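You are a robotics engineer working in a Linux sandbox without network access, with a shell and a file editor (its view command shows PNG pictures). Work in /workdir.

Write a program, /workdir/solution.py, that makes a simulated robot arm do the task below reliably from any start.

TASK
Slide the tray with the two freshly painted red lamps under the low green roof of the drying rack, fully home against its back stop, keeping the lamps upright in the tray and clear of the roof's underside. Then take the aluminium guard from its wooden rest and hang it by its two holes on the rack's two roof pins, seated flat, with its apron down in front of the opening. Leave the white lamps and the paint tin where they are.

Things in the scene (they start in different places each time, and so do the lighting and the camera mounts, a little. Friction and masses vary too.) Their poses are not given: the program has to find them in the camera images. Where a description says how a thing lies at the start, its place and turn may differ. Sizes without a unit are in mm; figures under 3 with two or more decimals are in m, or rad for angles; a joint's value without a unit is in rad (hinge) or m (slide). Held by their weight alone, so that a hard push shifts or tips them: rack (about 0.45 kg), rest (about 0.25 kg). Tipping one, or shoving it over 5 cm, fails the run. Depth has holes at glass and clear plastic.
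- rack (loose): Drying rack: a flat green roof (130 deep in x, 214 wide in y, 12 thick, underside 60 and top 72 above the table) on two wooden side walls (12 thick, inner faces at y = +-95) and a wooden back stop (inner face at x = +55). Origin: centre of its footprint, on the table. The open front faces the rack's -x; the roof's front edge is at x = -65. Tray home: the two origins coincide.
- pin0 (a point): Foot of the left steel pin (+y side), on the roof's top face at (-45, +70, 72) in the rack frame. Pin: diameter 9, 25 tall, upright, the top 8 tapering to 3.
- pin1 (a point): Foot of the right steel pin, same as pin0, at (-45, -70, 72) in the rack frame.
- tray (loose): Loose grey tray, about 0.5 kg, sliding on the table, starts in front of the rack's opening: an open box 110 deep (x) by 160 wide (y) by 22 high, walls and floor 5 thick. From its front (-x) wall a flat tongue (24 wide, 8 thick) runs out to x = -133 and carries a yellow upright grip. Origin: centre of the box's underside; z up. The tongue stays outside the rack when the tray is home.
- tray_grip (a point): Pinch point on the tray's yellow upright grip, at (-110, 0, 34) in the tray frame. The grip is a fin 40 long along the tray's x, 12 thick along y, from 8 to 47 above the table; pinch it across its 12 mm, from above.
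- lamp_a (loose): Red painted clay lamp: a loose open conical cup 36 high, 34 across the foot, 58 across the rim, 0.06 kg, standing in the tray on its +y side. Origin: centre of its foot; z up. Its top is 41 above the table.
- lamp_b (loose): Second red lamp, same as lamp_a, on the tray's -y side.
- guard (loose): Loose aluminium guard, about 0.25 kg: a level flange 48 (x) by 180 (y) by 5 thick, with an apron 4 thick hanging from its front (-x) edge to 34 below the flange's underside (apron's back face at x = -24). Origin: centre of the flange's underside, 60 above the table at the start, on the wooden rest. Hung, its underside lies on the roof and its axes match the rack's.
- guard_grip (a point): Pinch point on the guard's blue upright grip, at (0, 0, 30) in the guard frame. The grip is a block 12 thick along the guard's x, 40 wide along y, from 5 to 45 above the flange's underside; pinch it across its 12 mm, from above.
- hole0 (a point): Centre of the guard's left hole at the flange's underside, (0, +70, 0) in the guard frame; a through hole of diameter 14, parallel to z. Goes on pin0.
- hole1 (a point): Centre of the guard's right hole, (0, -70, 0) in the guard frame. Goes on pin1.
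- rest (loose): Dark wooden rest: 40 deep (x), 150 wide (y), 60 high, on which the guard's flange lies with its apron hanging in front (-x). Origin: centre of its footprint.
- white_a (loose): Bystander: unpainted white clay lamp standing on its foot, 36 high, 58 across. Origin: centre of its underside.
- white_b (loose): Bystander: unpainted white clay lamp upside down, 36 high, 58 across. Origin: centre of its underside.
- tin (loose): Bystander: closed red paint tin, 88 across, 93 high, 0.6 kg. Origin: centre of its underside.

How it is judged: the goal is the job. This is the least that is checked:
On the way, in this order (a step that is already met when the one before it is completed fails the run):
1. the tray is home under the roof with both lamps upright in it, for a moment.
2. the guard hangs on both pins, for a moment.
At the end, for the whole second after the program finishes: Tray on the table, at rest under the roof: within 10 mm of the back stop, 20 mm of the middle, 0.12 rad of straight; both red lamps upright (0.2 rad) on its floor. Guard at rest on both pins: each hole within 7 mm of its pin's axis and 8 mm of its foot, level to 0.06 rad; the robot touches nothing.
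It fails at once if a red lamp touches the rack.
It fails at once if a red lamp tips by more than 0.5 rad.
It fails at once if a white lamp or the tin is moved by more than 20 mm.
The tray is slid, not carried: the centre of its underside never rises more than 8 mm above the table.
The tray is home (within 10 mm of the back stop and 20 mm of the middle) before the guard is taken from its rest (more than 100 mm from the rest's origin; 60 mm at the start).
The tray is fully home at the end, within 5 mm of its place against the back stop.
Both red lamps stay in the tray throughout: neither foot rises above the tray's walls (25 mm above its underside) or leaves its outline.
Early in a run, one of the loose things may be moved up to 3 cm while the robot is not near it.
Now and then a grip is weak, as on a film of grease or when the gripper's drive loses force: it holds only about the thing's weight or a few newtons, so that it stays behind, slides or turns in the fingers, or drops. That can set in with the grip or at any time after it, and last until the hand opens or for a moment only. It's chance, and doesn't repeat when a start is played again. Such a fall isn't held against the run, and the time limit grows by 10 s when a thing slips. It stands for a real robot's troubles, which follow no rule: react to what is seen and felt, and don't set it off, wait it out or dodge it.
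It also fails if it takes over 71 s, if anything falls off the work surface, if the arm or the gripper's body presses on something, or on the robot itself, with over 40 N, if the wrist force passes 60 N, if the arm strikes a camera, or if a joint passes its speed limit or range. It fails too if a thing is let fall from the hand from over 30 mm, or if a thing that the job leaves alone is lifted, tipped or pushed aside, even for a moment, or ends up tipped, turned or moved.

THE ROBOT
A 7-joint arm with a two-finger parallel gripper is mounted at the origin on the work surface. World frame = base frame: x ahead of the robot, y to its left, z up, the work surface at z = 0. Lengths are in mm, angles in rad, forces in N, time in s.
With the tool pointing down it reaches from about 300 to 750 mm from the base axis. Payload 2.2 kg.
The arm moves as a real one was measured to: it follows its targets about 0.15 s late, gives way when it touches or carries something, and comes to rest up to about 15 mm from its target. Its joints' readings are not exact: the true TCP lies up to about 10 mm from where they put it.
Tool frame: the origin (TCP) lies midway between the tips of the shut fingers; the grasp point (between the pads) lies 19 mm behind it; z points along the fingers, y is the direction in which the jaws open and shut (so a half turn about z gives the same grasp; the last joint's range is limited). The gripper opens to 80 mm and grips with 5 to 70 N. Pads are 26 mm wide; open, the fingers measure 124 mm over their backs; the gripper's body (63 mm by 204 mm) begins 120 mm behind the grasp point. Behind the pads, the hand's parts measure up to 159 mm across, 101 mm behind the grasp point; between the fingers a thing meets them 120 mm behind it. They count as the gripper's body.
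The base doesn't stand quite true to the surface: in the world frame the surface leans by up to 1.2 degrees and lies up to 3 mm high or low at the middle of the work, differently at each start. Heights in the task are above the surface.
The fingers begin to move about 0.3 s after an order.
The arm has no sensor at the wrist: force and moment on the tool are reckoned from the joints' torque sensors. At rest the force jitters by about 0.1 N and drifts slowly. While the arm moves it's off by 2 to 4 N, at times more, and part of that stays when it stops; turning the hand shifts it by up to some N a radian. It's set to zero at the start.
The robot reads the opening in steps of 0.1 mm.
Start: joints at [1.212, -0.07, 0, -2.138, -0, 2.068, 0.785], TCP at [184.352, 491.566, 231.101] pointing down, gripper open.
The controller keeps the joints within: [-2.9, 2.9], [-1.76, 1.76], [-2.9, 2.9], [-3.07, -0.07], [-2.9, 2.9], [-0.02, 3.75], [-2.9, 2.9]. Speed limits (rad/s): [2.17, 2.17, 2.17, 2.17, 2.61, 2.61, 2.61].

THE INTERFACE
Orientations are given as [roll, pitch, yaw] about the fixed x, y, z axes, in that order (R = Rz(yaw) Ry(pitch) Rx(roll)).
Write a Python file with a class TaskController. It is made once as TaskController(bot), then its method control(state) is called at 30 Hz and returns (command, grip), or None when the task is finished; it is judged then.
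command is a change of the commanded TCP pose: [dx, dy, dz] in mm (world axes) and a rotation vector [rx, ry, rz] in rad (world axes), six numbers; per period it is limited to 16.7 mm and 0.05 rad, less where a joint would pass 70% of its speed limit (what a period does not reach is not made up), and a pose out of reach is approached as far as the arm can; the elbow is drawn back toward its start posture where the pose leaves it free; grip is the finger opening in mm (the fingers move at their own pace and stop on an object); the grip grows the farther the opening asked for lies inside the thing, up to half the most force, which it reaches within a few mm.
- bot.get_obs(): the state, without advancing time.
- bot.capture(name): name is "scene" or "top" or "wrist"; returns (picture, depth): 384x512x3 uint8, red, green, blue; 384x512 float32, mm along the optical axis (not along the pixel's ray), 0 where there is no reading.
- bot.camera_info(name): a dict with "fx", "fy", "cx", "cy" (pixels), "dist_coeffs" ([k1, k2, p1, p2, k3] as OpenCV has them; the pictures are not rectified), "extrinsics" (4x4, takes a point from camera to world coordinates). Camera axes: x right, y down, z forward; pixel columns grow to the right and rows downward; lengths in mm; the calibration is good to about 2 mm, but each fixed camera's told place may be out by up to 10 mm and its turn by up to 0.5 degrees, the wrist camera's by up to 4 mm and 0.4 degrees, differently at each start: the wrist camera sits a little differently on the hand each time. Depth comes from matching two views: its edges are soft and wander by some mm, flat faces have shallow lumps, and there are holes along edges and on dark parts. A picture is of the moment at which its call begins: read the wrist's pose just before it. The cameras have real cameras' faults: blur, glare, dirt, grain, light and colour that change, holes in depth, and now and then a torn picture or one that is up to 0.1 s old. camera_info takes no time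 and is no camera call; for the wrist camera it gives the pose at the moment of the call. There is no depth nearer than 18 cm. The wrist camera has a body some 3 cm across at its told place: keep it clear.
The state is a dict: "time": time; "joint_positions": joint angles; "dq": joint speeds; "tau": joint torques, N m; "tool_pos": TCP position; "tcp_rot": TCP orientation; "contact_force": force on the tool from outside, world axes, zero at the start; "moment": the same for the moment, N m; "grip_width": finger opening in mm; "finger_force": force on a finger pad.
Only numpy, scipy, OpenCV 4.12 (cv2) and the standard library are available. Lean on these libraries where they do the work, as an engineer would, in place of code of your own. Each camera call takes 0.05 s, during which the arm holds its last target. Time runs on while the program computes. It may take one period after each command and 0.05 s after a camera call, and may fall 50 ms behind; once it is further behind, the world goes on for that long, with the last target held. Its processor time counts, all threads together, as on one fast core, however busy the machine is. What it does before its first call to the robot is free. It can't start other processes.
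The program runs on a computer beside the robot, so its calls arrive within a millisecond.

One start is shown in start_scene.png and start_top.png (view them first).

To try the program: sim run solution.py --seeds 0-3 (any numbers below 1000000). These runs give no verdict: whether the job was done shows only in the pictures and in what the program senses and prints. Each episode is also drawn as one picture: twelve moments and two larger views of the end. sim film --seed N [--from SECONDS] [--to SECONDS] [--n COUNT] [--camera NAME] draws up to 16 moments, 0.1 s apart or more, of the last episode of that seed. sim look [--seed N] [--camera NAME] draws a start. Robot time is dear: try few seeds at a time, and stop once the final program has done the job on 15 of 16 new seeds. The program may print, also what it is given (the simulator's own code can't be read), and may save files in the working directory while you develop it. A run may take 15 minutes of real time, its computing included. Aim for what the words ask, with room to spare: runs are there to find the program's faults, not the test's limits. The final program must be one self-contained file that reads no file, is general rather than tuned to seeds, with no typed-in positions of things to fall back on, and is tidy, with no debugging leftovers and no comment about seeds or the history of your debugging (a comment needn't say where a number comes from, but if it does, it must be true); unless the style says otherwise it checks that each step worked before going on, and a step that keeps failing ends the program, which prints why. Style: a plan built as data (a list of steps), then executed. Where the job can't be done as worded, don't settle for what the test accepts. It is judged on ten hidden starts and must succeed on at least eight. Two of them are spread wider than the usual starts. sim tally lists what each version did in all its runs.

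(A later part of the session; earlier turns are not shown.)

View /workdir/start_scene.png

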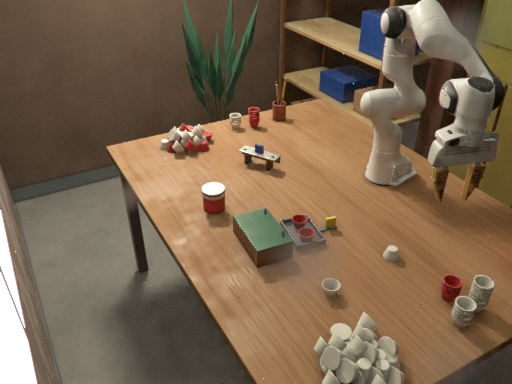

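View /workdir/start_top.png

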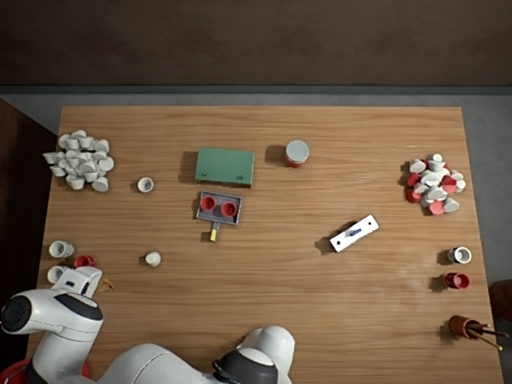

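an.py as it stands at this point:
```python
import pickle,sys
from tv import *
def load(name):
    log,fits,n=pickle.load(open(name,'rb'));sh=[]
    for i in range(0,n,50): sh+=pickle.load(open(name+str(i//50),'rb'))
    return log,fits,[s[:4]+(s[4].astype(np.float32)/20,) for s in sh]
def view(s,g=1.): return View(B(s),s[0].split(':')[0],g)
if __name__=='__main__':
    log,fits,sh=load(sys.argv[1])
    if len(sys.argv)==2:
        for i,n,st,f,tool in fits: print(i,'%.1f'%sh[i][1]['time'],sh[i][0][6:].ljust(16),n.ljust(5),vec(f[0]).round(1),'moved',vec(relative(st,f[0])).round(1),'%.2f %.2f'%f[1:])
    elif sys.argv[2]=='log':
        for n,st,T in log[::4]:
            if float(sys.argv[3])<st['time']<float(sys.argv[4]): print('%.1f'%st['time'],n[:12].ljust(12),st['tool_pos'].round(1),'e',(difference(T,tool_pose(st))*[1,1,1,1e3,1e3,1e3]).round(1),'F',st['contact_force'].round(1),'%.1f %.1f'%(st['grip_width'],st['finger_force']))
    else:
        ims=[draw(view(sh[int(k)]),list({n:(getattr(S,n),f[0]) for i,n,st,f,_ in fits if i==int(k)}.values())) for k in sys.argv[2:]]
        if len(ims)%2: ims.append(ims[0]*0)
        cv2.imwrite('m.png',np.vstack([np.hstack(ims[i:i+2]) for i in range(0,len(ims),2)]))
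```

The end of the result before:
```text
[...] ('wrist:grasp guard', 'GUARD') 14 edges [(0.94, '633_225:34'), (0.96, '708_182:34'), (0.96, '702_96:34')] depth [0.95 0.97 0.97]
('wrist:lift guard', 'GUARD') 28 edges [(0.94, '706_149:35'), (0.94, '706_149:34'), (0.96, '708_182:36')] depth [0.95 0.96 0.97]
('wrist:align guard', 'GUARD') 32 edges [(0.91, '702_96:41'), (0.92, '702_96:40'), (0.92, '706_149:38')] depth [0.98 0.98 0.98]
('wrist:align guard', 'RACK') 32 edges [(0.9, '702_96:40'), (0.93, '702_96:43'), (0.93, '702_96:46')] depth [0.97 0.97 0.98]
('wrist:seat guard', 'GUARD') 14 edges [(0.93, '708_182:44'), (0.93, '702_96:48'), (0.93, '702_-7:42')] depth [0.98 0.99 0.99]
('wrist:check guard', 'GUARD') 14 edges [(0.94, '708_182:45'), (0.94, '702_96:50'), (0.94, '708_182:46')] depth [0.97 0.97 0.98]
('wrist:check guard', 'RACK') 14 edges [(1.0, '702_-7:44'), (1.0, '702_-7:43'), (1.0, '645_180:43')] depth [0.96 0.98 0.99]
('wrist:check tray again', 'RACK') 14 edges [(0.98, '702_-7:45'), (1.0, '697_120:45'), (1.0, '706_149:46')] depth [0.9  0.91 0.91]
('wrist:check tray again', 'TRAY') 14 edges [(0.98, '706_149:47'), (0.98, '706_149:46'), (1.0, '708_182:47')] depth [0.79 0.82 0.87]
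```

```bash
cd /workdir; python3 an.py d/r_699_-44.pkl | head -12; python3 an.py d/r_699_-44.pkl 0 2 4 5; cp d/r_699_-44.pkl* /tmp/ 2>/dev/null; python3 an.py d/r_702_96.pkl log 30 38.5 | cut -c1-110
```

View /workdir/m.png

```text
1 3.8 find rack        RACK  [701.6 -43.9   4.6 -17.1  -8.7 -63.1] moved [  2.6   0.2  -0.3   0.5  -0.3 -23.2] 1.00 nan
2 4.0 find rack        RACK  [701.7 -43.9   4.6 -17.   -9.  -62.7] moved [  2.7   0.2   0.3   0.4  -0.3 -22.9] 1.00 nan
3 4.0 find rack        RACK  [678.9 -35.8  -3.5  -7.   23.  -60.5] moved [-2.7 -2.1 -0.4  0.7 -0.7  2.5] 0.67 nan
4 6.0 find tray        TRAY  [542.3 -51.9   6.  -15.1  -4.4 272.5] moved [   8.7   -0.6    0.3    0.    -0.2 -104.5] 0.31 0.62
5 6.1 find tray        TRAY  [536.9 -53.2   6.1 -14.1  -6.7 100.2] moved [   0.1    1.3    0.4    0.2    0.1 -116.7] 0.51 0.72
6 6.3 find tray        TRAY  [536.2 -41.8   5.9 -15.2  -4.3 269.1] moved [   6.7   11.1    0.3    0.    -0.1 -107.8] 0.28 0.63
7 6.4 find tray        TRAY  [538.7 -44.5   5.8 -15.7  -3.8 314.8] moved [  8.    7.6   0.2  -0.2  -0.1 -62.1] 0.29 0.60
8 6.6 find tray        TRAY  [537.1 -53.1   6.1 -13.9  -6.9 102.7] moved [   3.4    0.7    0.4    0.3    0.1 -114.3] 0.51 0.69
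9 7.1 find tray        TRAY  [537.  -53.3   6.1 -14.3  -6.8 101.9] moved [   3.2    0.5    0.4    0.3    0.1 -115.1] 0.51 0.74
10 7.3 find tray        TRAY  [542.5 -52.    6.1 -15.6  -4.4 273.8] moved [   8.8   -0.7    0.4   -0.1   -0.2 -103.1] 0.29 0.63
11 7.5 find tray        TRAY  [537.1 -53.3   6.2 -14.3  -6.8 101.4] moved [   3.3    0.5    0.5    0.3    0.1 -115.5] 0.51 0.74
12 7.6 find tray        TRAY  [537.1 -53.4   6.2 -14.5  -6.5 101.5] moved [   3.3    0.5    0.4    0.2    0.2 -115.4] 0.51 0.72
30.1 align guard  [651.7 101.1 159.3] e [-4.3  0.4  1.4  0.4  6.9 11.7] F [-0.9  0.5 -2.7] 10.2 35.0
30.3 align guard  [651.1  99.1 160.3] e [-3.7  2.4  0.5  2.3  2.7 14.4] F [ 0.2  0.2 -3.7] 10.2 35.0
30.5 align guard  [650.1 100.7 160. ] e [-2.6  0.8  0.3  2.9  0.3 11.7] F [-0.1  1.1 -3.1] 10.2 35.0
30.6 align guard  [650. 101. 160.] e [-2.   0.8 -2.4  3.8  0.3 10.8] F [-0.2  0.8 -2.7] 10.2 35.0
30.8 align guard  [650.  100.4 159.9] e [-0.8  2.1 -7.9  5.8  0.1 10.7] F [-0.8  0.4 -3. ] 10.2 35.0
30.9 align guard  [649.  100.5 157.5] e [  1.5   2.7 -11.9   8.2  -3.7   9.3] F [-0.6  0.1 -1.7] 10.2 35.0
31.0 align guard  [646.1 100.8 149.7] e [  5.7   3.  -10.5  11.5 -16.1   7.1] F [-0.1  0.7 -2.2] 10.2 35.0
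31.2 align guard  [644.8 101.  140.7] e [  8.3   3.5  -7.9  13.9 -25.8   5.5] F [-1.9  1.6 -2.5] 10.2 35.0
31.3 align guard  [648.8 101.9 133.8] e [  5.4   3.2  -6.6  12.5 -17.8   4.4] F [ 0.4  1.1 -2.8] 10.2 35.0
31.4 align guard  [652.9 102.9 128.4] e [ 1.9  2.5 -4.  10.4 -8.4  3.4] F [-0.8  0.3 -2.3] 10.2 35.0
31.6 align guard  [654.8 103.8 124.4] e [ 0.   1.6 -0.4  8.8 -4.1  2.7] F [-1.3  0.8 -2.1] 10.2 35.0
31.7 align guard  [655.4 104.6 123.2] e [-0.5  0.9  0.9  6.4 -2.3  4.1] F [-1.9  0.5 -1.6] 10.2 35.0
31.8 align guard  [655.9 105.2 123.4] e [-1.   0.2  0.7  3.2 -0.8  5.1] F [-1.7  0.8 -1.2] 10.2 35.0
32.0 align guard  [656.1 105.5 123.4] e [-1.3 -0.1  0.7  1.  -0.4  2.7] F [-2.3  0.5 -1.2] 10.2 35.0
32.1 align guard  [656.1 105.7 123.4] e [-1.2 -0.3  0.7 -0.1 -0.7 -0.1] F [-2.3  0.2 -1.1] 10.2 35.0
32.2 align guard  [655.9 105.9 123.2] e [-1.  -0.5  0.9 -0.2 -1.1 -0.9] F [-2.1  0.3 -0.8] 10.2 35.0
32.4 align guard  [655.4 105.7 123.2] e [-0.5 -0.3  0.9  0.1 -0.8 -0.7] F [-2.2  0.1 -1.9] 10.2 35.0
32.5 align guard  [654.8 105.2 124.2] e [ 0.1  0.3 -0.2  0.5  0.3  0.2] F [-1.8  0.2 -1.7] 10.2 35.0
32.6 align guard  [654.3 104.9 125.3] e [ 0.6  0.5 -1.2  0.2  1.   0.6] F [-2.1  0.2 -1.5] 10.2 35.0
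32.8 align guard  [654.  105.3 125.1] e [ 0.9  0.2 -1.  -0.3  0.7  0.3] F [-1.5  0.7 -1.9] 10.2 35.0
33.0 align guard  [653.7 105.5 124.7] e [ 1.7  0.1 -0.5 -0.5  0.5  1.2] F [-1.4  0.7 -2. ] 10.2 35.0
33.1 align guard  [653.8 105.3 124.7] e [ 2.3  0.7 -0.4 -1.   1.2  2.8] F [-1.6  0.7 -2. ] 10.2 35.0
33.3 align guard  [653.9 105.4 124.7] e [ 2.2  0.6 -0.4 -0.7  1.6  1.2] F [-1.5  0.6 -2.3] 10.2 35.0
33.4 align guard  [653.9 105.7 124.8] e [ 2.2  0.3 -0.4 -0.4  1.9 -0. ] F [-1.6  1.1 -2.5] 10.2 35.0
33.5 align guard  [654.  105.6 124.8] e [ 2.1  0.3 -0.4  0.   2.1 -0.4] F [-1.8  1.1 -2.8] 10.2 35.0
33.7 align guard  [655.2 105.4 125.4] e [ 0.9  0.6 -1.1 -0.3  3.9 -0.2] F [-2.2  1.  -2.2] 10.2 35.0
33.8 align guard  [657.2 105.8 125.3] e [-1.1  0.1 -0.9 -1.2  5.5  0.1] F [-1.1  1.2 -2.3] 10.2 35.0
33.9 align guard  [657.8 106.6 123.7] e [-1.7 -0.6  0.7 -1.2  4.3 -0.4] F [-2.4  1.5 -1.5] 10.2 35.0
34.1 align guard  [658.1 106.8 122.8] e [-2.  -0.9  1.5 -0.6  3.7 -0.8] F [-2.1  0.9 -1.4] 10.2 35.0
34.2 align guard  [658.4 106.4 123.1] e [-2.3 -0.4  1.2 -0.2  4.3 -0.1] F [-1.9  0.7 -1.5] 10.2 35.0
34.3 align guard  [658.9 105.9 123.4] e [-2.8  0.1  0.9 -0.6  5.   1. ] F [-1.7  1.1 -1.6] 10.2 35.0
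34.6 align guard  [658.8 106.6 123.5] e [-2.7 -0.7  0.8 -1.4  5.   0.1] F [-1.4  1.  -1.8] 10.2 35.0
34.7 align guard  [658.8 106.9 123.5] e [-2.8 -0.9  0.9 -1.4  5.  -0.1] F [-1.5  1.  -1.5] 10.2 35.0
34.8 align guard  [658.8 106.4 123.5] e [-2.8 -0.5  0.9 -1.1  5.  -0. ] F [-1.2  0.8 -1.6] 10.2 35.0
35.0 align guard  [658.4 106.1 123.3] e [-2.4 -0.2  1.1 -0.8  3.6  0. ] F [-0.6  1.3 -2.2] 10.2 35.0
35.1 align guard  [657.3 106.2 123.6] e [-1.4 -0.3  0.8 -0.   0.6 -0.3] F [-0.5  1.7 -2.8] 10.2 35.0
35.2 align guard  [656.6 106.3 124.9] e [-0.7 -0.3 -0.5  0.6 -0.7 -0.4] F [-0.3  1.7 -2.8] 10.2 35.0
35.4 align guard  [656.6 105.9 125.8] e [-0.6  0.1 -1.5  0.5 -0.6  0.3] F [-0.3  1.4 -2.6] 10.2 35.0
35.5 align guard  [656.5 105.5 125.8] e [-0.6  0.4 -1.4  0.2 -1.   0.6] F [-0.1  1.7 -2.7] 10.2 35.0
35.6 align guard  [656.1 105.8 125.4] e [-0.1  0.1 -1.  -0.1 -1.9  0.2] F [ 0.2  0.7 -2.5] 10.2 35.0
35.8 align guard  [654.6 106.2 124. ] e [ 1.4 -0.3  0.4  0.5 -5.  -0.7] F [ 0.4  1.8 -3.1] 10.2 35.0
35.9 align guard  [654.1 106.1 123.5] e [ 1.9 -0.1  0.8  1.1 -5.9 -0.7] F [ 1.   2.3 -2.6] 10.2 35.0
36.0 align guard  [654.2 105.3 123.5] e [ 1.7  0.6  0.9  1.4 -5.8  0.5] F [ 1.   2.7 -2. ] 10.2 35.0
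36.3 seat guard   [654.5 105.1 124.3] e [ 1.5  0.8 -0.1  1.  -4.7  0.9] F [ 0.6  2.5 -2. ] 10.2 35.0
36.4 seat guard   [654.6 105.5 124.8] e [ 1.4  0.4 -1.8  0.8 -4.1  0.6] F [ 0.7  2.4 -1.8] 10.2 35.0
36.5 seat guard   [654.6 105.6 124.8] e [ 1.6  0.3 -4.4  0.8 -4.1  0.5] F [ 0.7  2.4 -2. ] 10.2 35.0
36.7 seat guard   [654.1 105.5 124.3] e [ 2.1  0.5 -6.8  1.  -5.1  0.4] F [ 1.1  2.1 -1.7] 10.2 35.0
36.8 seat guard   [652.  105.1 121.8] e [ 4.4  0.8 -7.2  1.8 -9.5  0.4] F [ 0.1  1.5 -1.3] 10.2 35.0
36.9 seat guard   [652.  105.1 117.7] e [ 4.5  0.8 -6.1  1.4 -8.   0.2] F [-1.2  1.6 -0.9] 10.2 35.0
37.1 seat guard   [653.9 105.6 113. ] e [ 2.7  0.3 -4.2  0.5 -4.  -0.1] F [-0.3  0.8 -1.5] 10.2 35.0
37.2 seat guard   [655.3 105.7 109. ] e [ 1.4  0.2 -3.1  0.1 -1.7  0.1] F [ 0.4  0.8 -1.8] 10.2 35.0
37.3 seat guard   [656.  105.7 106.5] e [ 0.8  0.2 -3.6 -0.1 -0.7  0.1] F [ 0.7  1.1 -1.8] 10.2 35.0
37.5 seat guard   [656.4 105.8 104.4] e [ 0.5  0.  -4.4 -0.  -0.3  0. ] F [ 0.1  0.2 -2. ] 10.2 35.0
37.6 seat guard   [656.8 105.9 101.5] e [ 0.3 -0.1 -4.4  0.  -0.5 -0. ] F [-0.2  0.4 -1.8] 10.2 35.0
37.7 seat guard   [657.2 105.9  97.9] e [ 0.  -0.1 -3.7  0.1 -0.7 -0. ] F [-0.2  0.5 -1.3] 10.2 35.0
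37.9 seat guard   [657.5 105.9  94.6] e [-0.2 -0.1 -3.2  0.  -0.6  0. ] F [-0.5  0.  -1.7] 10.2 35.0
38.0 seat guard   [657.6 105.9  91.9] e [-0.2 -0.1 -3.1 -0.1 -0.4 -0. ] F [ 0.7 -0.7 -0.5] 10.2 35.0
38.2 check guard  [657.9 106.   91.7] e [ 0.  -0.   0.  -0.2 -0.   0. ] F [ 0.1 -0.6  2.3] 10.2 35.0
38.4 check guard  [657.9 106.   91.7] e [ 0.  -0.   0.  -0.1 -0.1 -0. ] F [ 0.1 -0.4  2.3] 10.2 35.0
38.5 check guard  [657.9 106.   91.7] e [ 0. -0.  0. -0. -0.  0.] F [ 0.1 -0.4  2.3] 11.5 9.3
```

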